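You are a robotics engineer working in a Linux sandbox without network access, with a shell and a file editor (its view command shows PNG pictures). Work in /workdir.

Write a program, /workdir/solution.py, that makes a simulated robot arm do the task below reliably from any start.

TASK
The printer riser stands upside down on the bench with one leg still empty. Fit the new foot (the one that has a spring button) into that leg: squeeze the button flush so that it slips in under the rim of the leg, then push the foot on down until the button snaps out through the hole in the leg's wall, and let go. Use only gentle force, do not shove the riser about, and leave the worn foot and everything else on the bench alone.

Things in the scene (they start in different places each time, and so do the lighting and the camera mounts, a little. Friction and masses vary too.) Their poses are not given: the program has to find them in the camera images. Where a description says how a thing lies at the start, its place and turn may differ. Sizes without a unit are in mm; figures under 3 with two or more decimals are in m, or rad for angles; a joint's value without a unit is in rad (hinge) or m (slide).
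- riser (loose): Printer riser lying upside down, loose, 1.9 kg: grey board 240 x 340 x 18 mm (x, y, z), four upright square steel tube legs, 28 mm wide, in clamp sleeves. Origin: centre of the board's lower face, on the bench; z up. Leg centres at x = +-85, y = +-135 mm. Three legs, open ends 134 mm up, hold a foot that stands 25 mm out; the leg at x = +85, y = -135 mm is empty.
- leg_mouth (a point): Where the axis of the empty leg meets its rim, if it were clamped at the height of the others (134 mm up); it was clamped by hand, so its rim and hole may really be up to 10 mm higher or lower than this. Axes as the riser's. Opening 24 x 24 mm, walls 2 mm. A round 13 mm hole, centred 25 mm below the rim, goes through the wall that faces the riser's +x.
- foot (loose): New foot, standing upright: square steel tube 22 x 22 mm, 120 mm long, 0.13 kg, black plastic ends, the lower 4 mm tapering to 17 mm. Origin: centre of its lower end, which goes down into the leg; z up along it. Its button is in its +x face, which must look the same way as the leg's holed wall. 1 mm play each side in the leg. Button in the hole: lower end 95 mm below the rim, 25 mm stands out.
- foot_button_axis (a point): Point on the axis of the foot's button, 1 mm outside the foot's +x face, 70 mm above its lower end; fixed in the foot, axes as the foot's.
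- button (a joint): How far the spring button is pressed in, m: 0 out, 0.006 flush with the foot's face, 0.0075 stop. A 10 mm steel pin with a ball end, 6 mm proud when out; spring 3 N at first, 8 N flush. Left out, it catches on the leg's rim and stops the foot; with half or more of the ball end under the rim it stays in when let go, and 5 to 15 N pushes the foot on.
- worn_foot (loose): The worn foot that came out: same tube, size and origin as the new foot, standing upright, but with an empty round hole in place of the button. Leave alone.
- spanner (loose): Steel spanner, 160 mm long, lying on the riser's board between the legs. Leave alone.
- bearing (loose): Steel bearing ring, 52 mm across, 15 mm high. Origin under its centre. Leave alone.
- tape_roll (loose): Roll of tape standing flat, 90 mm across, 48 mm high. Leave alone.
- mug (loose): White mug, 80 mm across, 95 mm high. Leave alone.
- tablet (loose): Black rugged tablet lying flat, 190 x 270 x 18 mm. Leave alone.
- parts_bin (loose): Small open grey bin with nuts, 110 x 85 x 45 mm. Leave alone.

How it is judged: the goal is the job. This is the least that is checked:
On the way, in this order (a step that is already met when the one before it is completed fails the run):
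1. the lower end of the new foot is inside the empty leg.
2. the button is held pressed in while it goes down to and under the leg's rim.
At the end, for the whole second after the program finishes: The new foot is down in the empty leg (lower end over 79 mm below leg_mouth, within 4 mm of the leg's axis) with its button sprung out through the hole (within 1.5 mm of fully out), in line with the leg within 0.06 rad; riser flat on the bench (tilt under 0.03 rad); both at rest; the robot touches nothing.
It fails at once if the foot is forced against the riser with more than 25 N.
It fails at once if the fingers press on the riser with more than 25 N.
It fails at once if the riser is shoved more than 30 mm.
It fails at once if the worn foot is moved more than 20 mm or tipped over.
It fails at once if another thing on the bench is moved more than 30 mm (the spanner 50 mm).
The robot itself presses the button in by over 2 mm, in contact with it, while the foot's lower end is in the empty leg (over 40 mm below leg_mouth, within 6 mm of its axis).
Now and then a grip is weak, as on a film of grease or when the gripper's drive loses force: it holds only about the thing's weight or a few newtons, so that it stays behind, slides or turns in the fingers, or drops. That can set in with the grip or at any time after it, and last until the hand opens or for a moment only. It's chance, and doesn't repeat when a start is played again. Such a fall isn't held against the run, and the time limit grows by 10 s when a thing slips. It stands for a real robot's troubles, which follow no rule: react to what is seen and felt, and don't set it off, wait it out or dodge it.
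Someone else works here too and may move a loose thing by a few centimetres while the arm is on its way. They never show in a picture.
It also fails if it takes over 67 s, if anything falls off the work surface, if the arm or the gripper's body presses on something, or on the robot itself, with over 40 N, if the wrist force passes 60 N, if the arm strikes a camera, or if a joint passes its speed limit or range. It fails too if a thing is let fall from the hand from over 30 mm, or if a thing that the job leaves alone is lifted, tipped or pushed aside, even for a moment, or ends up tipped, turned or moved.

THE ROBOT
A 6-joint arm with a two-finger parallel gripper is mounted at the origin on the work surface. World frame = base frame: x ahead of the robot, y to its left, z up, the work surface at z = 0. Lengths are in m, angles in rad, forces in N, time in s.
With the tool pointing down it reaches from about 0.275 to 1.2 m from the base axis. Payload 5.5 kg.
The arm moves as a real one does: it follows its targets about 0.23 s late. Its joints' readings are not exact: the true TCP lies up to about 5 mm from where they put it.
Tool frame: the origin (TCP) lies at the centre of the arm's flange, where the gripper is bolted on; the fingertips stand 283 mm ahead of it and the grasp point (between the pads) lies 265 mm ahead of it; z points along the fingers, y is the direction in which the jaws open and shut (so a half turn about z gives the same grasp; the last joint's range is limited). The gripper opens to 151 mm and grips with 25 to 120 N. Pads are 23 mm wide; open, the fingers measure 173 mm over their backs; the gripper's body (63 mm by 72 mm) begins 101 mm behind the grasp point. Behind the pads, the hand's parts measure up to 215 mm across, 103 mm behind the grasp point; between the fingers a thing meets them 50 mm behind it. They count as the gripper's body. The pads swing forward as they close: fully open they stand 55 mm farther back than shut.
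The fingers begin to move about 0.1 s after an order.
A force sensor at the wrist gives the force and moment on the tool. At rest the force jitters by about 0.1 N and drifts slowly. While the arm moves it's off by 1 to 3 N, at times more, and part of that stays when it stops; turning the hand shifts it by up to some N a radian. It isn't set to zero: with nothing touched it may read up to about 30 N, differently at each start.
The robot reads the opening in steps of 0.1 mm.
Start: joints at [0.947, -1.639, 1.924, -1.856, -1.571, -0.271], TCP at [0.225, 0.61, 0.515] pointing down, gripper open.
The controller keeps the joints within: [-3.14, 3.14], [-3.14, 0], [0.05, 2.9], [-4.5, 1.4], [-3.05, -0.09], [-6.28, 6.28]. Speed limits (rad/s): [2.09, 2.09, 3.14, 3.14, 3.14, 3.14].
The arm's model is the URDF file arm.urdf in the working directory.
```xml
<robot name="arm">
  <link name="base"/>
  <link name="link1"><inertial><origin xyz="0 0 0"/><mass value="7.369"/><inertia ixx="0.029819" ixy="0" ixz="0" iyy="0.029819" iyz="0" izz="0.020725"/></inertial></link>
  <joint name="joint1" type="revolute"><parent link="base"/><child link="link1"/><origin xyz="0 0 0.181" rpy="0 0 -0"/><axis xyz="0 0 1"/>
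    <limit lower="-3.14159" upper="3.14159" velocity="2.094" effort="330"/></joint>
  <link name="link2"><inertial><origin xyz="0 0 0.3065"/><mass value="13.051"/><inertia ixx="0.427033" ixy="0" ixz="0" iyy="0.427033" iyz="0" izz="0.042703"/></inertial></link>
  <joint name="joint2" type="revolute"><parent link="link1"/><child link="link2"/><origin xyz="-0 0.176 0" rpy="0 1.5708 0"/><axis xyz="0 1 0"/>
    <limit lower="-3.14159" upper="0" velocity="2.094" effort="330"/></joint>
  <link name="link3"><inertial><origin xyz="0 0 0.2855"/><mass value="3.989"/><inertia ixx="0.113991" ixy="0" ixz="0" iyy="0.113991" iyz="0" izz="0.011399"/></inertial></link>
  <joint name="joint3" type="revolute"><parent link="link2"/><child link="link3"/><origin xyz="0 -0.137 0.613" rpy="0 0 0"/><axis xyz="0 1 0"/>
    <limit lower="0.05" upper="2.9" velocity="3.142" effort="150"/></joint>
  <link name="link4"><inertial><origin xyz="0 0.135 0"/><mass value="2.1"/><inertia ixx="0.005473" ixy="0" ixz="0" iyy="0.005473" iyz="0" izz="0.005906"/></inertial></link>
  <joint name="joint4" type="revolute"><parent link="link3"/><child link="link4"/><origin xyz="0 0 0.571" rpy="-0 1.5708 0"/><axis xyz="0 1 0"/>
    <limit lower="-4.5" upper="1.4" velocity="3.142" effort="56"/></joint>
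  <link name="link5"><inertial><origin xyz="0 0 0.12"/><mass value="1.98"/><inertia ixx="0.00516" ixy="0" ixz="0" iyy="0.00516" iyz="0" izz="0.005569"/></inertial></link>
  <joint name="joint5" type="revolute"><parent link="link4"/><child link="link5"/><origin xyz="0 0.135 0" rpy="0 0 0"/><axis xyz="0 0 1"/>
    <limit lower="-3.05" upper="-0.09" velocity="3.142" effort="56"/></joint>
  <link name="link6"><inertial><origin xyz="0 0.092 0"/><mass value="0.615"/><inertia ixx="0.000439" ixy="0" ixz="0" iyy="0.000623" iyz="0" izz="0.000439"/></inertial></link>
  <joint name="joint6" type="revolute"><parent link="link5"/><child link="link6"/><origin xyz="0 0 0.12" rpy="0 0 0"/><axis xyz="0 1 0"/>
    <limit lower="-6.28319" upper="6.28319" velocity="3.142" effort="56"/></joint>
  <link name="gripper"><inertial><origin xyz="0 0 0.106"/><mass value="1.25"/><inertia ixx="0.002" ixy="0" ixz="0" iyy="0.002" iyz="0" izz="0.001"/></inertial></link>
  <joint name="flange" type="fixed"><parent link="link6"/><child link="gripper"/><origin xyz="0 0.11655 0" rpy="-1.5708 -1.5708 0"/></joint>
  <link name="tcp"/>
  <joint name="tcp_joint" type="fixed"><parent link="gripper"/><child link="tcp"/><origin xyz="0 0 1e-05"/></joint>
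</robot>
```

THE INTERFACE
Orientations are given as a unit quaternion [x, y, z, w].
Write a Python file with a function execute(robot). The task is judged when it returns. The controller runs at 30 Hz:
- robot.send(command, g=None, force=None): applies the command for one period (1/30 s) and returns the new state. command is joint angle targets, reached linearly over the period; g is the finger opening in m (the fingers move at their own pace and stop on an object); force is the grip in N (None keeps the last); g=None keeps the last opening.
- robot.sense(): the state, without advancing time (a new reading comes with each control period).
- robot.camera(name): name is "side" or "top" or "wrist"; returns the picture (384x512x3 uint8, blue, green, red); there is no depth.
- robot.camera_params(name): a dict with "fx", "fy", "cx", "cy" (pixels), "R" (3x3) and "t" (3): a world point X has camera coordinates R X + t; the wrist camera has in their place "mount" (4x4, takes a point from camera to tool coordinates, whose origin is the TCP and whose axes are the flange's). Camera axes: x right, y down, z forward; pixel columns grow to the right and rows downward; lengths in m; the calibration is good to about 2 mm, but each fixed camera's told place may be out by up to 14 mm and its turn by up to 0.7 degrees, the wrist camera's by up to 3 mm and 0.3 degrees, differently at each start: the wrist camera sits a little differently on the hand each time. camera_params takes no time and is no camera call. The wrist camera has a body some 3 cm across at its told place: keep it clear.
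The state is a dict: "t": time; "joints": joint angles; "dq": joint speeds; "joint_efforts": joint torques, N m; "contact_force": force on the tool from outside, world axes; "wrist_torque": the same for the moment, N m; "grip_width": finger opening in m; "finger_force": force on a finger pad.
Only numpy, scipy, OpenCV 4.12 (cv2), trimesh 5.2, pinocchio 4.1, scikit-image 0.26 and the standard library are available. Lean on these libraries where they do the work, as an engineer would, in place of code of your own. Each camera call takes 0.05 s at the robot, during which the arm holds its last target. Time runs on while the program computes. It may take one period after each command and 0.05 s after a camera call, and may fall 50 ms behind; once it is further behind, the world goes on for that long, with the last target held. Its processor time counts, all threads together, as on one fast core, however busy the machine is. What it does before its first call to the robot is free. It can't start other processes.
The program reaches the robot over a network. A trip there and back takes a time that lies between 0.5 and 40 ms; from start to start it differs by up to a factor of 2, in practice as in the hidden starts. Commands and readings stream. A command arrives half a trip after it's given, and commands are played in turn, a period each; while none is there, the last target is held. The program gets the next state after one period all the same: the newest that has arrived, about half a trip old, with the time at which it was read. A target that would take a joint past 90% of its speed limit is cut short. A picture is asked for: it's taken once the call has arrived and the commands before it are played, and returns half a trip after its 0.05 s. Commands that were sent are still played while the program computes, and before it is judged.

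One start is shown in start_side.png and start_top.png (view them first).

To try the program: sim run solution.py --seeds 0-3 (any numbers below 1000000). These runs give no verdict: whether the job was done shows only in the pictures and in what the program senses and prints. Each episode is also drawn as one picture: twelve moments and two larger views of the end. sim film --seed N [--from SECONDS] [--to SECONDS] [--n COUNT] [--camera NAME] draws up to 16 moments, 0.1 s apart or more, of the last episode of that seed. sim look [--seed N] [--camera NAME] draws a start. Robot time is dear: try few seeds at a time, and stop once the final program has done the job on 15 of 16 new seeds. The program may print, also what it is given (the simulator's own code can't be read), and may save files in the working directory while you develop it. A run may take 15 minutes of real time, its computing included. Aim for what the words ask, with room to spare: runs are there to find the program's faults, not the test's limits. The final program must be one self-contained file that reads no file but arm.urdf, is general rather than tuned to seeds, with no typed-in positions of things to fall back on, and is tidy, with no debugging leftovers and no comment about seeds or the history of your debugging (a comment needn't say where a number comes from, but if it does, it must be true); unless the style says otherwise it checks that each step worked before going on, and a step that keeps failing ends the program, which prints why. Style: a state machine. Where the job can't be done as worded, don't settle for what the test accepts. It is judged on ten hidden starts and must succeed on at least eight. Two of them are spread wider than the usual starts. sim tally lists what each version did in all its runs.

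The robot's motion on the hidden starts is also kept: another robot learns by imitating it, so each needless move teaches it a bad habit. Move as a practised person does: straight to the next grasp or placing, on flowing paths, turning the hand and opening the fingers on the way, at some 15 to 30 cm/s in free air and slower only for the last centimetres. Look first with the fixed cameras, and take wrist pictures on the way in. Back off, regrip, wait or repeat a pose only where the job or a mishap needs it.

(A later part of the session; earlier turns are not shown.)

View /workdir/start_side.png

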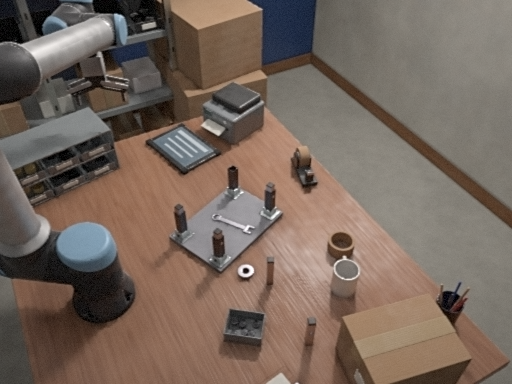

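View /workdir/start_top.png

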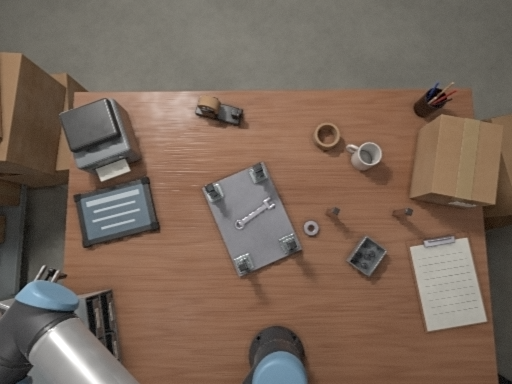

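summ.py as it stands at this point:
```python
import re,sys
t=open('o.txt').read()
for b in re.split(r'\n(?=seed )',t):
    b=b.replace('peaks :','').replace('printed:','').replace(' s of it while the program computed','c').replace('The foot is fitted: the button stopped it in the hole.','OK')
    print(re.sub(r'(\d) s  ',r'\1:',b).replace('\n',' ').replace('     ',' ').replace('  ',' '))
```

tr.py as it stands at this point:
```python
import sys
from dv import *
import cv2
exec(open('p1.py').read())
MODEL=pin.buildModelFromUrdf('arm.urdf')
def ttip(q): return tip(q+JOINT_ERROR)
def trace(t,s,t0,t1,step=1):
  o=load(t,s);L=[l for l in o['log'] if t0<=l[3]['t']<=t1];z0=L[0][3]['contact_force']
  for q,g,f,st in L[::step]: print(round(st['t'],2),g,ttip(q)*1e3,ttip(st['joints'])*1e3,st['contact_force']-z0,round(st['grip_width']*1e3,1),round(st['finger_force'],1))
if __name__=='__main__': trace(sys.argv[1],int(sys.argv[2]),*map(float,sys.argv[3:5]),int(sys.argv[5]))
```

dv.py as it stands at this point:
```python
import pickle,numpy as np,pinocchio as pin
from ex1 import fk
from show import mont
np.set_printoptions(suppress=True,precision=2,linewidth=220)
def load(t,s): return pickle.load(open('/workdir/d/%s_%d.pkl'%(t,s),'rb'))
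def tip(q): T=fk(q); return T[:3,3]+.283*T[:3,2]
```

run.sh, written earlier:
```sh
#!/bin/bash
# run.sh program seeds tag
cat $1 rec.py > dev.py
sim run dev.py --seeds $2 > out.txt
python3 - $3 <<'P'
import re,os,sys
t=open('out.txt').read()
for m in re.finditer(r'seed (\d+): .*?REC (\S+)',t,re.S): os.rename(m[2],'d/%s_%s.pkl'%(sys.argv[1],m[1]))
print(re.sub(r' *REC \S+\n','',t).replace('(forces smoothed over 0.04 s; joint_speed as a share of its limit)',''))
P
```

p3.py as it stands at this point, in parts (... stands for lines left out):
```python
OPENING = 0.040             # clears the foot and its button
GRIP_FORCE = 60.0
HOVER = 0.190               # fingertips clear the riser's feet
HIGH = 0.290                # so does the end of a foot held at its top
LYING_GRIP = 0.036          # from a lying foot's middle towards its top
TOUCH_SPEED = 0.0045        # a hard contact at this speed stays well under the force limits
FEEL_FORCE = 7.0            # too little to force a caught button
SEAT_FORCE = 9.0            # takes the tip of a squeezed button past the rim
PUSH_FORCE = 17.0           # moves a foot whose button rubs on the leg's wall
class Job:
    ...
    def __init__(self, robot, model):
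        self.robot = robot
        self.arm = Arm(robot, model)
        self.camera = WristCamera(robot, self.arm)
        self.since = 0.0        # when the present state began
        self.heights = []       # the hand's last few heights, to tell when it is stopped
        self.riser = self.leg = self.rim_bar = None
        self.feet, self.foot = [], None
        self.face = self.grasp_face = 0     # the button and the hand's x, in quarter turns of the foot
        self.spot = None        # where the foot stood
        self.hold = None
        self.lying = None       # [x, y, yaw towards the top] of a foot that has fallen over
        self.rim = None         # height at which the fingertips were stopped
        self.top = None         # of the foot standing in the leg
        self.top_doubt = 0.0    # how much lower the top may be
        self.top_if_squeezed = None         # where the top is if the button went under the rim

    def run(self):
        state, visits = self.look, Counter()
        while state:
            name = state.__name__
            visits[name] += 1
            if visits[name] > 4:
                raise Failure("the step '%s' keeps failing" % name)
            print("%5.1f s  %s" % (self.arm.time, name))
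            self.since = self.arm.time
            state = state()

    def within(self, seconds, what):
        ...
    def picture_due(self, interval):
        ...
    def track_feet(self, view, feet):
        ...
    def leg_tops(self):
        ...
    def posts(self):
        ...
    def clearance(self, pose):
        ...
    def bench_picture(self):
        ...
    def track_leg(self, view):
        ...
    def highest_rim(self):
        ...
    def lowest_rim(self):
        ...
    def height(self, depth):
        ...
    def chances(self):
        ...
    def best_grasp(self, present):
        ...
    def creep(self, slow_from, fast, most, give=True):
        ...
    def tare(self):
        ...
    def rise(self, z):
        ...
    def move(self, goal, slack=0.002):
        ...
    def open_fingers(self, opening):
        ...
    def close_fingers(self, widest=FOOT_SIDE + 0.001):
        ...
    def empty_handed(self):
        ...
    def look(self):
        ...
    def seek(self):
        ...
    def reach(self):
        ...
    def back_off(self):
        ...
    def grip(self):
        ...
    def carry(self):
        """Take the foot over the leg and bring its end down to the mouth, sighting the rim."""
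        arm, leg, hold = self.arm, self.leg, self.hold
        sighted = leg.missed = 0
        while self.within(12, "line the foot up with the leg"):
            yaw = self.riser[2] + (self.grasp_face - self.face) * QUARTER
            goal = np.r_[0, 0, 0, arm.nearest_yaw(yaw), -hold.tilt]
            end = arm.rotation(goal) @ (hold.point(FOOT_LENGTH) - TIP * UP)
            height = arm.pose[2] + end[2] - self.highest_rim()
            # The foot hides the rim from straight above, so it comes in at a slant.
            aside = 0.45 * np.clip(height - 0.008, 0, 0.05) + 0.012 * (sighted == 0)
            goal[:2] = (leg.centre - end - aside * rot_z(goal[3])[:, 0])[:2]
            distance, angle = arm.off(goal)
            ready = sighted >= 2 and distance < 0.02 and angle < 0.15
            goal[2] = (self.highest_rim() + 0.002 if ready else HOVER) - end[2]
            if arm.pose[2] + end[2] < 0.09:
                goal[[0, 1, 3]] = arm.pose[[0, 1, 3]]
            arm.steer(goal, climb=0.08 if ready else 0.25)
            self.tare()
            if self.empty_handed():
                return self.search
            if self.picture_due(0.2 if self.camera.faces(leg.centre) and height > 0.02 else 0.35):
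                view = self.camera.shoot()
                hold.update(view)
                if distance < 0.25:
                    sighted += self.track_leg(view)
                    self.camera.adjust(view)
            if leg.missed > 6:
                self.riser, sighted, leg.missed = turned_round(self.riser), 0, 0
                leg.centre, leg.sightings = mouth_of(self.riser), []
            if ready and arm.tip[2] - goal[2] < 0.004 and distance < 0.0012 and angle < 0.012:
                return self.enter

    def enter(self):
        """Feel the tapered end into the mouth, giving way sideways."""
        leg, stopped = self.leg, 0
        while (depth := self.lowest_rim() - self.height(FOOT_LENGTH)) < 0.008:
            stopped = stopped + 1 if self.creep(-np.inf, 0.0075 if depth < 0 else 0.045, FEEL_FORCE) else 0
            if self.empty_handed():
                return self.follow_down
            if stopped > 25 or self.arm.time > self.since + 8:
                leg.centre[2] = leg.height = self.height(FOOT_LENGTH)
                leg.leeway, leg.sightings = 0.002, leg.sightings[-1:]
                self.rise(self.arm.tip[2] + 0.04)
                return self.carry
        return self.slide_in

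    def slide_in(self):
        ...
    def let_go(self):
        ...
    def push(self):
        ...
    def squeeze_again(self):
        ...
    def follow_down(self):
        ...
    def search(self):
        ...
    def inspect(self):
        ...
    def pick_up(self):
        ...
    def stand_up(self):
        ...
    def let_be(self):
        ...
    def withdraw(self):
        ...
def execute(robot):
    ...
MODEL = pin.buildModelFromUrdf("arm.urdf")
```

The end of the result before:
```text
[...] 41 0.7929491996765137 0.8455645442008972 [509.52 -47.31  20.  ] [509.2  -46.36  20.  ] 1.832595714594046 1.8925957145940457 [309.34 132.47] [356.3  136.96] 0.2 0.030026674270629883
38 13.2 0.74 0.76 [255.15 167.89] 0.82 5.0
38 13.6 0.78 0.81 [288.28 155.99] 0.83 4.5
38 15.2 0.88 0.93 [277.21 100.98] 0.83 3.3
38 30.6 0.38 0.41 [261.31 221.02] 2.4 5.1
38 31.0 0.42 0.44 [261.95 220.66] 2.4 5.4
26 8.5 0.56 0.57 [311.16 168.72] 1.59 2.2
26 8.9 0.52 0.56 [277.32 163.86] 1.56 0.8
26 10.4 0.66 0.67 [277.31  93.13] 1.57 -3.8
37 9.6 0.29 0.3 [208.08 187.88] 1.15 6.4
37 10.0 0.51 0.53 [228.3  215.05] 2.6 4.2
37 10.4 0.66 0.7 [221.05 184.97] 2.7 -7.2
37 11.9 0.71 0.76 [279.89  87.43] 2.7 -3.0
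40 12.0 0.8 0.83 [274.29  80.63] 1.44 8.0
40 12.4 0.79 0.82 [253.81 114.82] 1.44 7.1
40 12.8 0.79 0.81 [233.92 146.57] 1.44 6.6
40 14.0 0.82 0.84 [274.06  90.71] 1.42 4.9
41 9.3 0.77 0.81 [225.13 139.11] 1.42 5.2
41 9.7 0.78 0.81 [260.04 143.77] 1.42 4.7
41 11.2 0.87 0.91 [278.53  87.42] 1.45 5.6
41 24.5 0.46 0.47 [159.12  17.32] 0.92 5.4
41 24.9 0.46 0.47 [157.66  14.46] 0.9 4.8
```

```bash
cd /workdir && (cat v.py dbg.py inj.py; echo "
import random
_inject('carry',random.uniform(.7,1.5),0.3,0.029)") > w.py; ./run.sh w.py 26,38,28 j > o1.txt; grep -v drawn o1.txt > o.txt; python3 summ.py; grep drawn o1.txt
(cat v.py dbg.py inj.py; echo "_inject('enter',1.3,0.4)") > w.py; ./run.sh w.py 41 j | grep -v drawn > o.txt; python3 summ.py
```

```text
seed 26: ran (16.86 s, 0.16c)  {'wrist_N': 8.51, 'joint_speed': 0.53} 0.0:look  0.0:seek  3.7:reach  6.0:grip  6.4:carry  8.4:search Stopped: could not find the dropped foot on the bench
seed 38: ran (54.57 s, 0.12c)  {'wrist_N': 13.91, 'joint_speed': 0.55}; upsets: ['foot was moved 34 mm at 4.5 s'] 0.0:look  0.0:seek  7.6:reach  9.7:grip 10.1:carry 12.0:search 13.0:inspect 14.1:pick_up 18.5:stand_up 25.2:let_be 27.3:search 27.9:seek 28.6:reach 30.7:grip 31.1:carry 36.1:enter 38.3:slide_in 40.6:let_go [vis 144.9+-2.5 touch 145.0 slide 2.5 tilt 0] 41.7:push 43.9:squeeze_again [top-rim 51.7] 46.2:slide_in 47.2:let_go [vis 146.7+-2.5 touch 143.2 slide 0.0 tilt 0] 48.4:push 52.4:withdraw [top-rim 22.0] OK
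seed 28: ran (43.36 s, 0.16c)  {'wrist_N': 12.35, 'joint_speed': 0.59} 0.0:look  0.0:seek  3.8:reach  5.8:grip  6.2:carry  7.9:search  8.9:inspect 10.0:pick_up 14.3:stand_up 21.5:let_be 23.6:search 24.2:seek 24.5:reach 26.2:grip 26.6:carry 30.9:enter 33.1:slide_in 36.1:let_go [vis 126.7+-1.5 touch 125.4 slide 0.0 tilt 0] 37.2:push 41.2:withdraw [top-rim 22.0] OK 3 run 
seed 26 drawn, picture: /workdir/pics/film_76_26.png
seed 28 drawn, picture: /workdir/pics/film_76_28.png
seed 38 drawn, picture: /workdir/pics/film_76_38.png
seed 41: ran (31.55 s, 0.18c)  {'wrist_N': 13.13, 'joint_speed': 0.52}; upsets: ['foot was moved 15 mm at 3.8 s'] 0.0:look  0.0:seek  4.4:reach  6.9:grip  7.3:carry 12.5:enter 15.9:carry 18.0:enter 20.6:carry 22.6:enter 25.4:carry 27.5:enter Stopped: the step 'carry' keeps failing 1 run
```

```bash
cd /workdir && python3 tr.py j 41 13.6 21 5; python3 - <<'P'
from dv import *
o=load('j',41);P=[p for p in o['pics'] if 11.5<p['b']['t']<19];print([round(p['b']['t'],1) for p in P]);ims=[p['im'] for p in P][:8]
o=load('j',26);ims+=[p['im'] for p in o['pics'] if 9.5<p['b']['t']][:1]
mont(ims,3,'m.png')
P
```

View /workdir/m.png

```text
13.6 0.0 [449.12 370.38 205.48] [448.99 370.33 207.19] [0. 0. 0.] 20.1 59.7
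13.77 0.0 [449.12 370.38 204.23] [448.99 370.33 205.94] [ 0.15 -0.24  0.18] 20.1 59.7
13.93 0.034 [449.12 370.38 202.98] [448.98 370.32 204.69] [-0.13 -0.35 -0.04] 20.1 59.7
14.1 0.034 [449.11 370.39 201.73] [449.07 370.37 203.55] [-0.14 -0.43  1.89] 33.7 0.0
14.27 0.034 [449.11 370.39 200.48] [449.1  370.4  202.36] [-0.36 -0.04  1.89] 34.0 0.1
14.43 0.0 [449.1  370.39 199.23] [449.09 370.43 201.13] [-2.31  1.15  4.57] 28.9 1.4
14.6 0.0 [449.13 370.39 201.26] [449.97 370.95 201.46] [-1.19  1.79 13.76] 20.1 61.8
14.77 0.0 [449.12 370.45 201.16] [449.75 370.79 201.7 ] [0.51 0.99 7.56] 20.0 60.8
14.93 0.0 [449.13 370.47 201.1 ] [449.63 370.71 201.74] [0.67 0.7  6.99] 20.0 60.7
15.1 0.0 [449.14 370.47 201.1 ] [449.63 370.74 201.74] [0.43 0.79 6.95] 20.0 60.6
15.27 0.0 [449.14 370.47 201.1 ] [449.63 370.75 201.74] [0.42 0.81 7.14] 20.0 60.6
15.43 0.0 [449.14 370.47 201.95] [449.63 370.75 201.73] [0.4  0.7  7.03] 20.0 60.6
15.6 0.0 [449.14 370.47 220.96] [449.21 370.52 202.22] [ 0.03 -0.32 -1.02] 20.0 60.0
15.77 0.0 [449.14 370.47 238.99] [448.86 370.35 212.77] [-0.2  -0.64 -0.68] 20.0 60.0
15.93 0.0 [449.71 371.29 242.73] [449.25 370.52 229.87] [-0.51 -0.57  0.74] 20.0 60.0
16.18 0.0 [459.73 386.02 257.1 ] [449.8  371.55 241.34] [-0.45 -1.22 -0.98] 20.0 60.0
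16.43 0.0 [467.32 396.93 258.48] [458.97 384.71 254.75] [0.25 0.13 0.12] 20.0 60.0
16.67 0.0 [466.93 396.39 258.4 ] [465.67 394.58 258.13] [-0.04  0.05 -0.03] 20.0 60.0
16.83 0.0 [460.84 387.81 258.4 ] [466.41 395.61 258.18] [0.2  0.31 0.13] 20.0 60.0
17.07 0.0 [458.61 384.52 247.4 ] [462.04 389.52 257.9 ] [ 0.05 -0.31  0.46] 20.0 60.0
17.32 0.0 [455.25 379.69 234.07] [458.54 384.57 247.25] [-1.02 -0.26 -0.61] 20.0 60.0
17.57 0.0 [451.72 374.85 220.74] [454.98 379.39 233.14] [-0.21 -0.32 -0.74] 20.0 60.0
17.74 0.0 [448.95 370.95 208.91] [452.64 376.14 224.25] [0.35 0.2  0.84] 20.0 60.0
17.91 0.0 [448.95 370.95 207.84] [450.14 372.76 214.34] [-0.4  -0.32 -0.23] 20.0 60.0
18.15 0.0 [448.94 370.95 206.84] [448.95 371.13 208.52] [-0.08 -0.17  0.17] 20.0 60.0
18.32 0.0 [448.94 370.95 205.59] [448.85 370.96 207.27] [-0.18  0.08 -0.12] 20.0 60.0
18.48 0.0 [448.94 370.95 204.34] [448.82 370.92 206.04] [ 0.1  -0.24 -0.08] 20.0 60.0
18.65 0.0 [448.94 370.95 203.09] [448.82 370.9  204.79] [-0.19 -0.17 -0.19] 20.0 60.0
18.82 0.0 [448.94 370.95 201.84] [448.81 370.9  203.54] [ 0.08 -0.16 -0.05] 20.0 60.0
18.98 0.0 [448.94 370.95 200.59] [448.81 370.9  202.3 ] [-0.02 -0.08 -0.12] 20.0 60.0
19.15 0.0 [448.94 370.95 201.02] [449.1  371.02 201.51] [-1.84 -0.81  9.14] 20.0 61.2
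19.32 0.0 [448.87 370.93 201.13] [449.31 371.12 201.49] [-1.8  -0.74  9.37] 20.0 61.4
19.48 0.0 [448.85 370.93 201.04] [449.23 371.09 201.59] [-1.1  -0.56  7.76] 20.0 61.0
19.65 0.0 [448.85 370.93 201.05] [449.21 371.08 201.59] [-0.86 -0.3   7.56] 20.0 60.9
19.82 0.0 [448.85 370.93 201.04] [449.2  371.08 201.58] [-0.9  -0.32  7.71] 20.0 60.9
19.98 0.0 [448.85 370.93 201.05] [449.2  371.09 201.58] [-0.84 -0.35  7.74] 20.0 60.9
20.15 0.0 [448.85 370.93 206.61] [449.2  371.09 201.59] [-0.79 -0.28  7.56] 20.0 60.9
20.32 0.0 [448.85 370.93 230.09] [448.56 370.8  204.41] [-0.24  0.14 -1.09] 20.0 59.9
20.48 0.0 [448.85 370.93 241.4 ] [448.77 370.88 219.93] [ 0.02 -0.73 -0.1 ] 20.0 59.9
20.73 0.0 [452.35 375.8  247.58] [449.06 371.2  237.9 ] [-0.21 -0.26  0.24] 20.0 59.9
20.89 0.0 [463.58 391.35 258.31] [451.02 374.15 244.17] [-1.13 -1.12 -0.4 ] 20.0 59.9
[11.5, 11.8, 12.3, 16.0, 16.3, 16.6, 16.9, 17.2, 17.5, 18.0]
```

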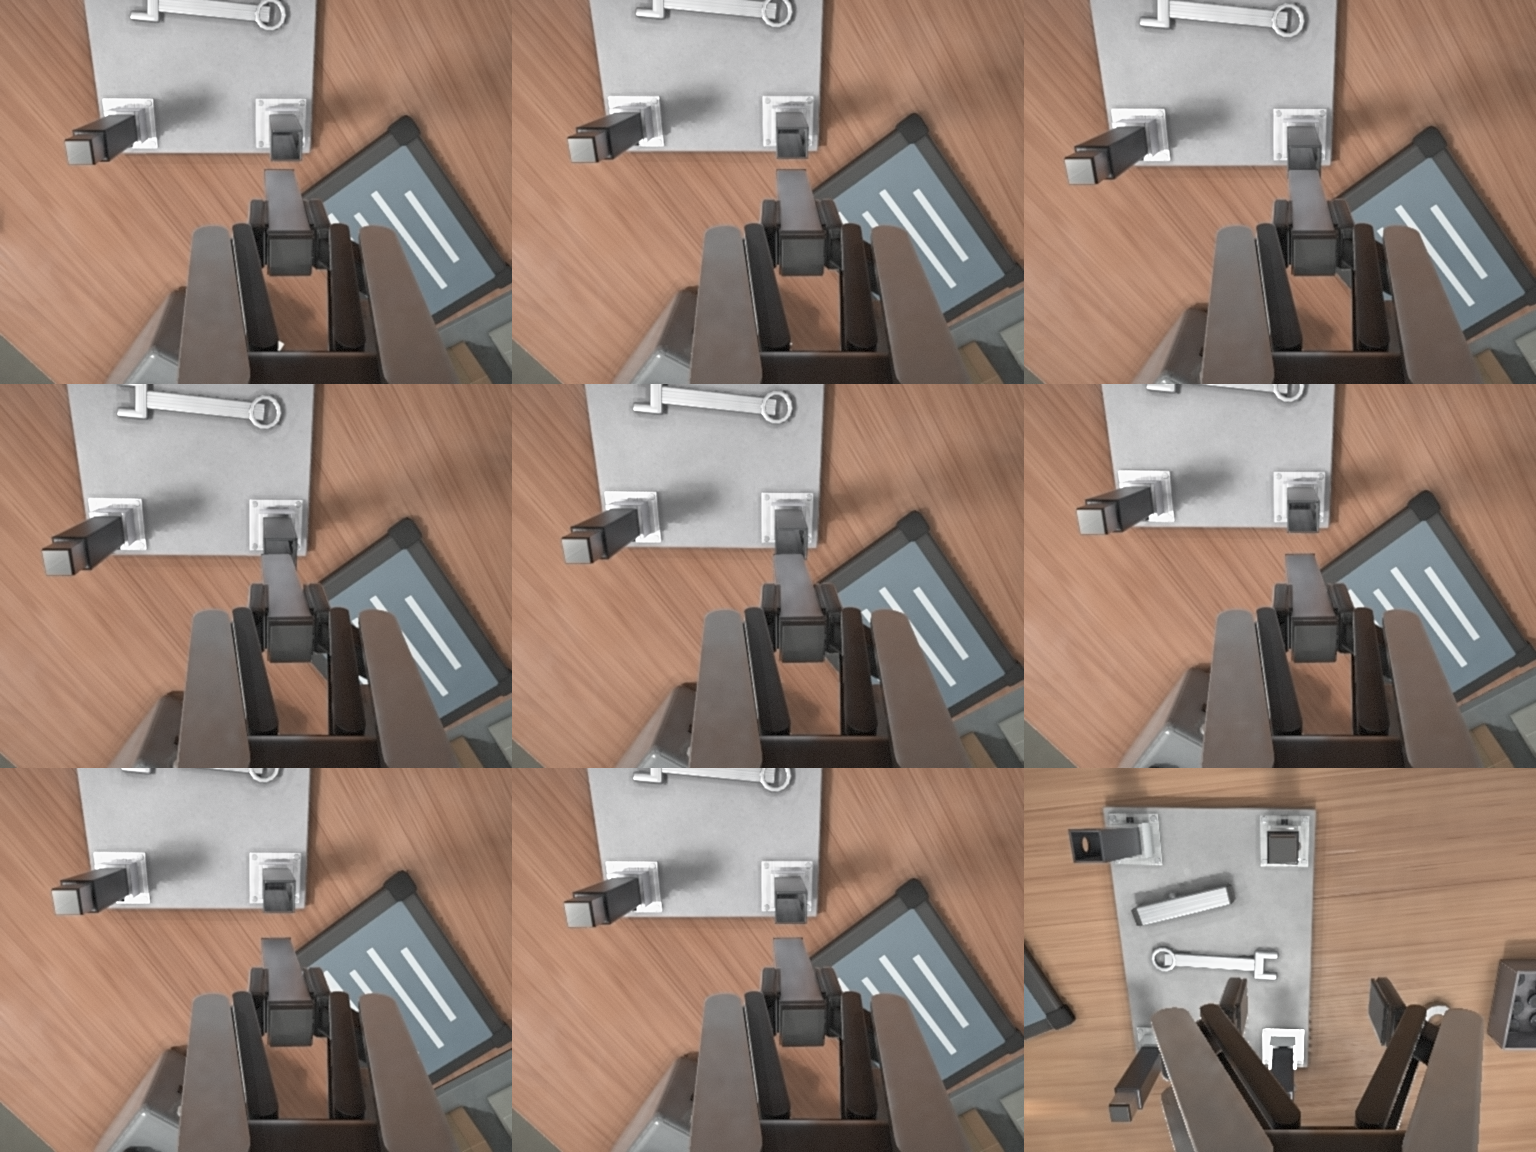

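```bash
cd /workdir && python3 - <<'P'
s=open('p3.py').read()
s=s.replace("if visits[name] > 4:","if visits[name] > 6:")
s=s.replace('''        self.rim = None ''','''        self.aim = None         # the hand's place when the foot is seen to be over the mouth
        self.misses = 0         # times that the foot's end has landed on the rim
        self.rim = None ''')
s=s.replace('''angle < 0.012:
                return self.enter''','''angle < 0.012:
                self.aim = arm.pose[:2].copy()
                return self.enter''')
s=s.replace('''            if stopped > 25 or self.arm.time > self.since + 8:
                leg.centre[2] = leg.height = self.height(FOOT_LENGTH)
                leg.leeway, leg.sightings = 0.002, leg.sightings[-1:]
                self.rise(self.arm.tip[2] + 0.04)
                return self.carry
        return self.slide_in
''','''            if stopped > 15 or self.arm.time > self.since + 8:
                return self.lift_off
        return self.slide_in

    def lift_off(self):
        """The end has landed on the rim: sight it again, and after that try a little to each side."""
        arm, leg = self.arm, self.leg
        self.misses += 1
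        if self.misses == 1:
            leg.centre[2] = leg.height = self.height(FOOT_LENGTH)
            leg.leeway, leg.sightings = 0.002, leg.sightings[-1:]
            self.rise(arm.tip[2] + 0.04)
            return self.carry
        side = rot_z(arm.pose[3] + (0, 2, 1, 3)[self.misses % 4] * QUARTER)[:2, 0]
        self.move(np.r_[self.aim + 0.003 * side, arm.tip[2] + 0.005, arm.pose[3:]], 0.001)
        return self.enter
''')
open('p3.py','w').write(s)
P
cat p1.py p2.py p3.py > v.py
(cat v.py dbg.py; echo "
_pt=Hold.point
Hold.point=lambda s,d,x=0.0: _pt(s,d,x)+[0,0.0048*(d==FOOT_LENGTH),0]") > w.py; ./run.sh w.py 41 k | grep -v drawn > o.txt; python3 summ.py
(cat v.py dbg.py; echo "
_pt=Hold.point
Hold.point=lambda s,d,x=0.0: _pt(s,d,x)+np.array([0.002,-0.0022,0])*(d==FOOT_LENGTH)") > w.py; ./run.sh w.py 34 k | grep -v drawn > o.txt; python3 summ.py; awk 'length>104' v.py; sed -n '/^class Job/,$p' v.py
```

```text
seed 41: ran (34.46 s, 0.12c)  {'wrist_N': 12.89, 'joint_speed': 0.53}; upsets: ['foot was moved 15 mm at 3.7 s'] 0.0:look  0.0:seek  4.4:reach  6.8:grip  7.3:carry 12.3:enter 14.7:lift_off 15.2:carry 17.2:enter 19.1:lift_off 19.5:enter 21.1:lift_off 21.6:enter 24.2:slide_in 27.1:let_go [vis 133.5+-2.0 touch 133.5 slide 0.0 tilt 0] 28.3:push 32.3:withdraw [top-rim 22.0] OK 1 run 
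seed 34: ran (37.57 s, 0.09c)  {'wrist_N': 11.88, 'joint_speed': 0.61} 0.0:look  0.0:seek  7.7:reach  9.8:grip 10.2:carry 15.2:enter 19.6:slide_in 23.6:let_go [vis 132.9+-5.8 touch 143.3 slide 3.5 tilt 0] 24.6:push 26.9:squeeze_again [top-rim 43.8] 29.2:slide_in 30.4:let_go [vis 137.1+-5.8 touch 134.1 slide 0.0 tilt 0] 31.4:push 35.4:withdraw [top-rim 22.1] OK 1 run 
            for points, outward, tangent in ((inner, [0, -sign, 0], [1, 0, 0]), (end, [1, 0, 0], [0, 1, 0])):
                pixels, normal, contrast = view.edges(points, np.array(outward), np.array(tangent), reach)
        return np.stack(np.broadcast_arrays(shift + x * np.cos(tilt) + down * np.sin(tilt), 0.0, along), -1)
                score, centre, yaw = search_square(view, fill, foot.centre, 0.021, radius, yaws, 0.6, avoid)
        """Close the fingers; True if they come to rest on the foot, by default with the button flush."""
            stopped = stopped + 1 if self.creep(-np.inf, 0.0075 if depth < 0 else 0.045, FEEL_FORCE) else 0
                score, centre, yaw = find_lying(view, foot.centre, 0.2, np.arange(24) * np.pi / 24, 0.003)
        score, centre, yaw = find_lying(view, self.lying, 0.02, yaw + np.arange(-0.15, 0.151, 0.015), 0.001)
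class Job:
    """The state machine. Each state is a method that returns the next state, or None when done."""

    def __init__(self, robot, model):
        self.robot = robot
        self.arm = Arm(robot, model)
        self.camera = WristCamera(robot, self.arm)
        self.since = 0.0        # when the present state began
        self.heights = []       # the hand's last few heights, to tell when it is stopped
        self.riser = self.leg = self.rim_bar = None
        self.feet, self.foot = [], None
        self.face = self.grasp_face = 0     # the button and the hand's x, in quarter turns of the foot
        self.spot = None        # where the foot stood
        self.hold = None
        self.lying = None       # [x, y, yaw towards the top] of a foot that has fallen over
        self.aim = None         # the hand's place when the foot is seen to be over the mouth
        self.misses = 0         # times that the foot's end has landed on the rim
        self.rim = None         # height at which the fingertips were stopped
        self.top = None         # of the foot standing in the leg
        self.top_doubt = 0.0    # how much lower the top may be
        self.top_if_squeezed = None         # where the top is if the button went under the rim

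    def run(self):
        state, visits = self.look, Counter()
        while state:
            name = state.__name__
            visits[name] += 1
            if visits[name] > 6:
                raise Failure("the step '%s' keeps failing" % name)
            print("%5.1f s  %s" % (self.arm.time, name))
            self.since = self.arm.time
            state = state()

    def within(self, seconds, what):
        """True while the present state may go on."""
        if self.arm.time - self.since > seconds:
            raise Failure("could not " + what)
        return True

    def picture_due(self, interval):
        return self.arm.time - self.camera.taken >= interval

    # Perception while moving.

    def track_feet(self, view, feet):
        fill, found = None, []
        near = (-0.02, 0, 0.02)
        for foot in feet:
            if not view.sees(foot.centre + box(near, near, [0])).any():
                continue
            fill = cap_fill(view) if fill is None else fill
            avoid = [other.centre for other in self.feet if other is not foot and other.sightings]
            avoid += [view.at_height(view.project(top), FOOT_LENGTH) for top in self.leg_tops()]
            searches = [(0.055, np.arange(12) * QUARTER / 12)]
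            if foot.sightings:
                searches.insert(0, (0.005, [foot.yaw]))
            for radius, yaws in searches:
                score, centre, yaw = search_square(view, fill, foot.centre, 0.021, radius, yaws, 0.6, avoid)
                if score < 0.3:
                    continue
                share, centre, yaw = fit_square(view, centre, yaw, CAP_PROFILE, 0.8)
                if share > 0.4 and score + share > (0.85 if radius < 0.01 else 1.05):
                    self.camera.note(foot, view, centre, yaw)
                    found.append(foot)
                    break
            else:
                foot.missed += view.sees(foot.centre + box(near, near, [0])).mean() > 0.7
        for foot in found:
            for k in range(4):
                odds, hole = read_face(view, foot.centre, foot.yaw + k * QUARTER)
                foot.faces[k] = np.clip(foot.faces[k] + odds, -9, 9)
                foot.odds -= 1.0 * hole
        return found

    def leg_tops(self):
        corners = box((-1, 1), (-1, 1), [1]) * (MOUTH + STAND_OUT * UP)
        return np.r_[self.riser[:2], 0] + corners @ rot_z(self.riser[2]).T

    def posts(self):
        """Tops of the tall things that the hand must keep off."""
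        others = [foot.centre for foot in self.feet if foot is not self.foot]
        return np.vstack([self.leg_tops(), *others])

    def clearance(self, pose):
        """The least gap between the hand at pose and the posts."""
        balls = pose[:3] + (HAND_BALLS[:, [0, 0, 1]] * [1, 0, -1]) @ self.arm.rotation(pose).T
        apart = np.maximum(balls[:, None] - self.posts(), [-np.inf, -np.inf, 0])
        return np.min(np.linalg.norm(apart, axis=-1) - HAND_BALLS[:, 2:]) - LEG_SIDE / 2

    def bench_picture(self):
        """A wrist picture with the riser and the other feet masked."""
        view = self.camera.shoot()
        board = box((-0.5, 0.5), (-0.5, 0.5), (0, 1)) * BOARD
        view.hide(np.r_[self.riser[:2], 0] + board @ rot_z(self.riser[2]).T)
        for top in self.posts():
            view.hide(top + box((-0.018, 0.018), (-0.018, 0.018), (0, -top[2])))
        return view

    def track_leg(self, view):
        """Follow the riser by its board, then sight the rim where the board puts it."""
        self.riser = fit_board(view, self.riser, (0.05, 0.02, 0.008))
        expected = np.r_[mouth_of(self.riser)[:2], self.leg.centre[2]]
        if not self.leg.sightings or np.linalg.norm(expected - self.leg.centre) > 0.012:
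            self.leg.forget()
            self.leg.centre = expected
        corners = box((-0.013, 0.013), (-0.013, 0.013), [0]) @ rot_z(self.riser[2]).T
        if not view.sees(self.leg.centre + corners).all():
            return False
        radius = 0.005 if self.leg.sightings else 0.012
        _, centre, yaw = search_square(view, mouth_fill(view), self.leg.centre, LEG_SIDE - LEG_WALL,
                                       radius, [self.riser[2]], 0.5)
        goodness, centre = fit_rim(view, centre, yaw)
        if goodness < self.rim_bar:
            self.leg.missed += 1
            return False
        self.camera.note(self.leg, view, centre, yaw)
        return True

    def highest_rim(self):
        return min(self.leg.centre[2] + 0.001 + 2.5 * self.leg.doubt, MOUTH[2] + 0.011)

    def lowest_rim(self):
        return max(self.leg.centre[2] - 0.003 - 2.5 * self.leg.doubt, MOUTH[2] - 0.011)

    def height(self, depth):
        """Height in the world of the point this far below the held foot's top."""
        return transform(self.arm.tool, self.hold.point(depth))[2]

    def chances(self):
        """For each foot and face, the probability that the button is there."""
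        odds = np.array([foot.odds + foot.faces - 1.5 * foot.missed for foot in self.feet])
        return np.exp(odds) / np.exp(odds).sum()

    def best_grasp(self, present):
        """The (foot, quarter turns) most worth heading for. The camera sees three faces from there."""
        options = []
        travels = [np.linalg.norm(foot.centre[:2] - self.arm.pose[:2]) / 0.25 for foot in self.feet]
        for foot, chance, travel in zip(self.feet, self.chances(), travels):
            for k in range(4):
                turn = 0 if foot.yaw is None else wrap(foot.yaw + k * QUARTER - self.arm.pose[3])
                worth = chance[k - 1] + chance[k - 3] + 0.2 * chance[k]
                seconds = 0.8 + 3 * (travel - min(travels)) + abs(turn) / 1.8
                options.append((worth / seconds * (1.3 if (foot, k) == present else 1), (foot, k)))
        return max(options, key=lambda option: option[0])[1]

    # Moves by touch.

    def creep(self, slow_from, fast, most, give=True):
        """One period downward, at touch speed below slow_from. True once the hand is stopped.

        In contact the target leads the hand only by as much as makes the force most.
        """
        arm = self.arm
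        force, z = arm.force, arm.tip[2]
        if give:
            arm.pose[:2] += limited(0.0005 * (force[:2] - limited(force[:2], 1.2)), 0.004) * DT
        speed = np.sqrt(TOUCH_SPEED ** 2 + 2 * 0.2 * max(arm.pose[2] - slow_from, 0))
        speed = min(speed, fast, max(-arm.velocity[2], 0) + 0.3 * DT)
        if force[2] > 3:
            speed = TOUCH_SPEED
            lead = np.clip(2 * most - force[2], 0.3 * most, 1.4 * most) / STIFFNESS
            arm.pose[2] = max(arm.pose[2], z - lead + speed * DT)
        else:
            arm.force_zero[2] += 0.03 * force[2]
        arm.velocity[:] = 0, 0, -speed, 0, 0
        arm.pose[2] -= speed * DT
        arm.send()
        self.heights = self.heights[-2:] + [arm.tip[2]]
        return arm.force[2] > 0.65 * most and abs(self.heights[0] - self.heights[-1]) < 0.00012

    def tare(self):
        self.arm.force_zero = self.arm.force_zero + 0.3 * self.arm.force

    def rise(self, z):
        goal = np.r_[self.arm.pose[:2], z, self.arm.pose[3:]]
        while self.arm.tip[2] < z - 0.015:
            self.arm.steer(goal)

    def move(self, goal, slack=0.002):
        """Go through free air until the hand is within slack of goal."""
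        arm = self.arm
        while self.within(15, "move the hand"):
            distance, angle = arm.off(goal)
            if max(np.hypot(distance, arm.tip[2] - goal[2]), 0.2 * angle) < slack:
                return
            arm.steer(goal)
            self.tare()

    def open_fingers(self, opening):
        """Take the load off the hand and let go."""
        arm = self.arm
        arm.pose[2], arm.opening = max(arm.pose[2], arm.tip[2]) + 0.0003, opening
        for _ in range(30):
            arm.hold()
            if arm.width > opening - 0.006:
                return
        raise Failure("the fingers do not open")

    def close_fingers(self, widest=FOOT_SIDE + 0.001):
        """Close the fingers; True if they come to rest on the foot, by default with the button flush."""
        arm = self.arm
        arm.opening, steady = 0.0, 0
        for _ in range(45):
            before = arm.width
            arm.hold()
            steady = steady + 1 if abs(arm.width - before) < 2e-4 and arm.width < 0.03 else 0
            if steady >= 2 or self.empty_handed():
                break
        return not self.empty_handed() and arm.width < widest

    def empty_handed(self):
        return self.arm.width < FOOT_SIDE - 0.008

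    # States.

    def look(self):
        """Find the riser, its empty leg and the standing feet with the fixed cameras."""
        top, side = View.fixed(self.robot, "top"), View.fixed(self.robot, "side")
        riser = find_board(top)
        if riser is None:
            return self.look
        from_side = fit_board(side, riser, (0.04, 0.02, 0.01, 0.005))
        shift = (from_side - riser)[:2]
        feet = find_feet(top, side, riser, shift)[:3]
        if not feet:
            return self.look
        darker = mouth_shade(side, from_side) - mouth_shade(side, turned_round(from_side))
        if darker > 0:
            riser = turned_round(riser)
        self.rim_bar = 1.6 if abs(darker) > 0.3 else 2.2     # a doubtful leg must show a clear rim
        self.riser = riser + [*(0.4 * shift), 0]
        self.leg = Landmark(mouth_of(self.riser)[:2], MOUTH[2], 0.006)
        self.feet = [Foot(xy + 0.4 * shift, 3 * np.log(min(1, score / 0.2)))
                     for rank, (score, xy) in enumerate(feet) if rank < 2 or score > 0.6 * feet[1][0]]
        self.camera.landmarks = self.feet + [self.leg]
        return self.seek

    def seek(self):
        """Head for the likeliest grasp, watching on the way, until the button has been seen."""
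        arm, choice = self.arm, None
        arm.grip = GRIP_FORCE
        while self.within(20, "find the foot with the button"):
            choice = foot, k = self.best_grasp(choice)
            chance = self.chances()[self.feet.index(foot)]
            face = max((k + 1) % 4, (k + 3) % 4, key=lambda side: chance[side])
            seen = foot.faces[face] > 3.5 and chance[face] > 0.95 and not foot.missed
            distance = np.linalg.norm(foot.centre[:2] - arm.pose[:2])
            if seen and distance < 0.05:
                self.foot, self.face, self.grasp_face = foot, face, k
                return self.reach
            yaw = arm.pose[3] if foot.yaw is None else arm.nearest_yaw(foot.yaw + k * QUARTER)
            # The camera sits off the hand's middle and must look past the cap at the far side face.
            peek = 0 if seen else 0.025 * chance[k - 1] / (chance[k - 1] + chance[k - 3])
            place = foot.centre - peek * rot_z(yaw)[:, 1]
            arm.steer(np.r_[place[:2], HOVER + min(0.045, 0.15 * distance), yaw, 0])
            if distance < 0.10:
                arm.opening = OPENING if seen else 0.07
            closest = min(np.linalg.norm(other.centre[:2] - arm.tip[:2]) for other in self.feet)
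            watching = closest < 0.22 or self.camera.faces(self.leg.centre)
            if self.picture_due(0.25 if watching else 1.0):
                view = self.camera.shoot()
                if view.sees(self.leg.centre).all():
                    self.track_leg(view)
                self.track_feet(view, self.feet)
                self.camera.adjust(view)

    def reach(self):
        """Lower the open fingers round the foot, to just above the button's axis."""
        arm, foot = self.arm, self.foot
        arm.opening = OPENING
        while self.within(8, "reach the foot"):
            button = rot_z(foot.yaw + self.face * QUARTER)[:, 0]
            goal = np.r_[(foot.centre + 0.002 * button)[:2], foot.centre[2] - TOP_IN_HAND,
                         arm.nearest_yaw(foot.yaw + self.grasp_face * QUARTER), 0]
            distance, angle = arm.off(goal)
            around = arm.tip[2] < foot.centre[2] + 0.004
            if not around:
                gate = 4 * max(distance - 0.003, 0) + 0.25 * max(angle - 0.06, 0)
                if gate > 0 or foot.missed or arm.width > OPENING + 0.02:
                    goal[2] = min(HOVER, foot.centre[2] + 0.012 + gate)
                self.tare()
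            arm.steer(goal, climb=0.07 if arm.pose[2] < foot.centre[2] + 0.02 else 0.2)
            if around and arm.force[2] > 6:
                return self.back_off
            if not around and self.picture_due(0.25):
                view = self.camera.shoot()
                self.track_feet(view, [foot])
                self.camera.adjust(view)
                if foot.missed > 3 or foot.faces[self.face] < 2:
                    return self.seek
            if around and abs(arm.tip[2] - goal[2]) < 0.0012:
                return self.grip

    def back_off(self):
        """Open, rise clear of the feet and look at them afresh."""
        self.open_fingers(OPENING)
        self.rise(HOVER)
        self.foot.forget()
        return self.seek

    def grip(self):
        """Close on the foot, which squeezes its button."""
        if not self.close_fingers():
            return self.back_off
        self.spot, self.hold = self.foot.centre[:2].copy(), Hold(self.camera)
        self.hold.settle(self.camera.shoot())
        return self.carry

    def carry(self):
        """Take the foot over the leg and bring its end down to the mouth, sighting the rim."""
        arm, leg, hold = self.arm, self.leg, self.hold
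        sighted = leg.missed = 0
        while self.within(12, "line the foot up with the leg"):
            yaw = self.riser[2] + (self.grasp_face - self.face) * QUARTER
            goal = np.r_[0, 0, 0, arm.nearest_yaw(yaw), -hold.tilt]
            end = arm.rotation(goal) @ (hold.point(FOOT_LENGTH) - TIP * UP)
            height = arm.pose[2] + end[2] - self.highest_rim()
            # The foot hides the rim from straight above, so it comes in at a slant.
            aside = 0.45 * np.clip(height - 0.008, 0, 0.05) + 0.012 * (sighted == 0)
            goal[:2] = (leg.centre - end - aside * rot_z(goal[3])[:, 0])[:2]
            distance, angle = arm.off(goal)
            ready = sighted >= 2 and distance < 0.02 and angle < 0.15
            goal[2] = (self.highest_rim() + 0.002 if ready else HOVER) - end[2]
            if arm.pose[2] + end[2] < 0.09:
                goal[[0, 1, 3]] = arm.pose[[0, 1, 3]]
            arm.steer(goal, climb=0.08 if ready else 0.25)
            self.tare()
            if self.empty_handed():
                return self.search
            if self.picture_due(0.2 if self.camera.faces(leg.centre) and height > 0.02 else 0.35):
                view = self.camera.shoot()
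                hold.update(view)
                if distance < 0.25:
                    sighted += self.track_leg(view)
                    self.camera.adjust(view)
            if leg.missed > 6:
                self.riser, sighted, leg.missed = turned_round(self.riser), 0, 0
                leg.centre, leg.sightings = mouth_of(self.riser), []
            if ready and arm.tip[2] - goal[2] < 0.004 and distance < 0.0012 and angle < 0.012:
                self.aim = arm.pose[:2].copy()
                return self.enter

    def enter(self):
        """Feel the tapered end into the mouth, giving way sideways."""
        leg, stopped = self.leg, 0
        while (depth := self.lowest_rim() - self.height(FOOT_LENGTH)) < 0.008:
            stopped = stopped + 1 if self.creep(-np.inf, 0.0075 if depth < 0 else 0.045, FEEL_FORCE) else 0
            if self.empty_handed():
                return self.follow_down
            if stopped > 15 or self.arm.time > self.since + 8:
                return self.lift_off
        return self.slide_in

    def lift_off(self):
        """The end has landed on the rim: sight it again, and after that try a little to each side."""
        arm, leg = self.arm, self.leg
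        self.misses += 1
        if self.misses == 1:
            leg.centre[2] = leg.height = self.height(FOOT_LENGTH)
            leg.leeway, leg.sightings = 0.002, leg.sightings[-1:]
            self.rise(arm.tip[2] + 0.04)
            return self.carry
        side = rot_z(arm.pose[3] + (0, 2, 1, 3)[self.misses % 4] * QUARTER)[:2, 0]
        self.move(np.r_[self.aim + 0.003 * side, arm.tip[2] + 0.005, arm.pose[3:]], 0.001)
        return self.enter

    def slide_in(self):
        """Slide the foot down the leg until the fingertips, or a loose button, meet the rim."""
        arm, hold, start = self.arm, self.hold, self.arm.tip[2]
        while self.within(20, "slide the foot into the leg"):
            squeezing = arm.width < FOOT_SIDE
            early = hold.slide + 0.007 if hold.slipped or not squeezing else 0
            slow_from = self.highest_rim() + early
            if self.creep(slow_from, 0.045, SEAT_FORCE):
                self.rim = min(arm.tip[2] + swing(FOOT_SIDE), MOUTH[2] + 0.011)
                self.top, self.top_doubt = self.height(0), 0.002
                if early or arm.tip[2] > slow_from + 0.002:
                    self.top_doubt = max(0.008, self.top - self.lowest_rim() - CAUGHT + 0.003)
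                went_in = squeezing and arm.tip[2] < start - 0.002
                self.top_if_squeezed = arm.tip[2] + TOP_IN_HAND if went_in else None
                return self.let_go
            if self.empty_handed():
                return self.follow_down
            if arm.pose[2] > slow_from + 0.002 and arm.force[2] < 3 and self.picture_due(0.3):
                hold.update(self.camera.shoot(), end_in_view=False)

    def let_go(self):
        """Open, rise past the foot's top and shut the fingers over it."""
        arm, waited = self.arm, 0
        self.open_fingers(0.030)
        goal = np.r_[arm.pose[:2], self.top + 0.006, arm.pose[3], 0]
        while not self.empty_handed() and self.within(4, "shut the fingers over the foot"):
            arm.steer(goal)
            self.tare()
            if arm.tip[2] > self.top:
                arm.opening, waited = 0.0, waited + 1
            if waited > 15:
                self.top, self.top_doubt = self.top + 0.008, self.top_doubt + 0.008
                return self.let_go
        return self.push

    def push(self):
        """Push on the foot's top until the button has snapped into the hole and stops it.

        A foot that stalls where the unslipped grip left it has its button under the rim and
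        may be pushed harder. One that has slipped and stalls that high has it caught on the rim.
        """
        arm, stopped, firm = self.arm, 0, False
        home = self.rim + STAND_OUT
        while self.within(20, "push the foot home"):
            z = arm.tip[2]
            slow_from = home + 0.001 if z < self.top - self.top_doubt else np.inf
            most = PUSH_FORCE if firm and z > home + 0.001 else FEEL_FORCE
            stopped = stopped + 1 if self.creep(slow_from, 0.03, most, give=False) else 0
            if stopped and z < home + 0.001:
                return self.withdraw
            if stopped > 8:
                if firm:
                    raise Failure("the foot is stuck in the leg")
                squeezed = self.top_if_squeezed is not None and abs(z - self.top_if_squeezed) < 0.002
                if not squeezed and z > self.lowest_rim() + CAUGHT - 0.004:
                    self.top = z
                    return self.squeeze_again
                stopped, firm = 0, True
            if z < home - 0.016:
                raise Failure("the button did not snap into the hole")

    def squeeze_again(self):
        """The button has caught on the rim: grip the foot at the button where it stands."""
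        arm = self.arm
        goal = np.r_[arm.pose[:2], self.top + 0.004, arm.pose[3:]]
        while arm.width < OPENING - 0.004 and self.within(3, "open the fingers"):
            arm.steer(goal)
            if arm.tip[2] > self.top + 0.0005:
                arm.opening = OPENING + 0.002
        goal[2] = self.top - TOP_IN_HAND - 0.0005      # the pad's flat must bear on the ball
        while arm.tip[2] > goal[2] + 0.0005 and self.within(6, "reach the button"):
            arm.steer(goal, climb=0.06)
            self.tare()
        if not self.close_fingers():
            return self.squeeze_again
        self.hold = Hold(self.camera)
        self.leg.centre[2] = self.top - BUTTON_DROP
        return self.slide_in

    def follow_down(self):
        """The foot has slid out of the fingers into the leg: feel for its top."""
        self.arm.pose[2] = self.arm.tip[2]
        self.rim, self.top = self.highest_rim(), self.highest_rim() + CAUGHT
        self.top_doubt, self.top_if_squeezed = self.rim - self.lowest_rim() + 0.003, None
        return self.push

    def search(self):
        """The foot has left the fingers: look for it below, standing or lying."""
        arm, foot = self.arm, self.foot
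        foot.forget()
        foot.centre[:2], foot.faces[:] = arm.tip[:2], 0
        goal = np.r_[foot.centre[:2], max(HOVER, arm.pose[2]), arm.pose[3], 0]
        half_turn = arm.pose[3] + np.pi * np.sign(arm.joints[5])
        arm.opening, before = 0.07, None
        while self.within(7, "find the dropped foot on the bench"):
            if arm.time > self.since + 1.5 and before is None:
                goal[2:4] = HIGH, half_turn
            arm.steer(goal)
            if arm.time > self.since + 0.5 and self.picture_due(0.3):
                view = self.bench_picture()
                if self.track_feet(view, [foot]):
                    return self.seek
                score, centre, yaw = find_lying(view, foot.centre, 0.2, np.arange(24) * np.pi / 24, 0.003)
                if score > 0.5 and before is not None and np.linalg.norm(centre - before) < 0.01:
                    self.lying = np.r_[centre[:2], yaw]
                    return self.inspect
                before = centre if score > 0.5 else None

    def inspect(self):
        """From right above the lying foot, measure it, tell its top and check for room."""
        arm = self.arm
        yaw = arm.pose[3] + wrap(self.lying[2] - arm.pose[3], np.pi)
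        back = self.camera.told[0, 3] - 0.04
        self.move(np.r_[self.lying[:2] - back * rot_z(yaw)[:2, 0], HOVER - 0.015, yaw, 0], 0.004)
        view = self.bench_picture()
        score, centre, yaw = find_lying(view, self.lying, 0.02, yaw + np.arange(-0.15, 0.151, 0.015), 0.001)
        if score < 0.5:
            return self.search
        self.lying = np.r_[centre[:2], yaw + np.pi * (top_ahead(view, centre, yaw) < 0)]
        tint = warmth(cv2.blur(view.colour, (5, 5)))
        for side in (-1, 1):
            landing = box(LYING_GRIP + np.linspace(-0.012, 0.015, 7), (side * 0.024, side * 0.032), [0])
            pixels = view.project(centre + landing @ rot_z(self.lying[2]).T)
            if np.percentile(view.sample(tint, pixels), 15) < 0.3 * np.median(tint[:190]):
                raise Failure("something lies in the fingers' way beside the fallen foot")
        return self.pick_up

    def pick_up(self):
        """Grip the lying foot near its top, leaning over that end as far as there is room."""
        arm = self.arm
        yaw = arm.nearest_yaw(self.lying[2])
        place = self.lying[:2] + LYING_GRIP * rot_z(yaw)[:2, 0]
        grasps = [np.r_[place, self.camera.bench + 0.003 + PAD_HALF * np.sin(lean), yaw, -lean]
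                  for lean in (0.55, 0.4, 0.25)]
        goal = next((pose for pose in grasps if self.clearance(pose) > 0 and arm.can_reach(pose)), None)
        if goal is None:
            raise Failure("there is no room to pick up the fallen foot")
        arm.opening = 0.046
        self.move(np.r_[place, HOVER, goal[3:]], 0.025)
        self.move(np.r_[place, 0.032, goal[3:]], 0.012)
        while arm.tip[2] > goal[2] + 0.001 and self.within(15, "reach the fallen foot"):
            arm.steer(goal, climb=0.013)
            if arm.force[2] > FEEL_FORCE:
                break
        if arm.tip[2] < goal[2] + 0.005 and self.close_fingers(0.03):
            return self.stand_up
        return self.let_be

    def stand_up(self):
        """Turn the foot upright and set it down on the free spot that it came from."""
        arm = self.arm
        standing = self.camera.bench + FOOT_LENGTH / 2 + LYING_GRIP
        lifted = np.r_[arm.pose[:2], HOVER, arm.pose[3:]]
        options = [np.r_[self.spot, standing, arm.pose[3] + turn, arm.pose[4] + QUARTER]
                   for turn in np.arange(-6, 7) * np.pi / 6]
        options.sort(key=lambda pose: abs(pose[3] - lifted[3]) - 60 * min(self.clearance(pose), 0.04))
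        for goal in options:
            above = np.r_[goal[:2], HIGH, goal[3:]]
            if self.clearance(goal) > 0 and arm.can_reach(lifted, above, goal):
                break
        else:
            raise Failure("there is no room to stand the fallen foot up")
        self.move(lifted + [0, 0, 0.05, 0, 0], 0.1)
        self.move(above, 0.02)
        self.move(goal + [0, 0, 0.02, 0, 0], 0.02)
        while not self.empty_handed() and self.within(20, "set the foot down"):
            if self.creep(standing + 0.007, 0.045, FEEL_FORCE, give=False):
                break
        return self.let_be

    def let_be(self):
        """Let go, draw the hand up and point it down again."""
        arm = self.arm
        self.open_fingers(0.05)
        self.rise(HOVER - 0.02)
        self.move(np.r_[arm.pose[:2], HOVER + 0.02, arm.pose[3], 0], 0.06)
        return self.search

    def withdraw(self):
        """Take the hand away."""
        goal = np.r_[self.arm.pose[:2], self.arm.tip[2] + 0.06, self.arm.pose[3:]]
        while self.arm.tip[2] < goal[2] - 0.003:
            self.arm.steer(goal)
        print("The foot is fitted: the button stopped it in the hole.")


def execute(robot):
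    try:
        Job(robot, MODEL).run()
    except Failure as failure:
        print("Stopped:", failure)


MODEL = pin.buildModelFromUrdf("arm.urdf")
```

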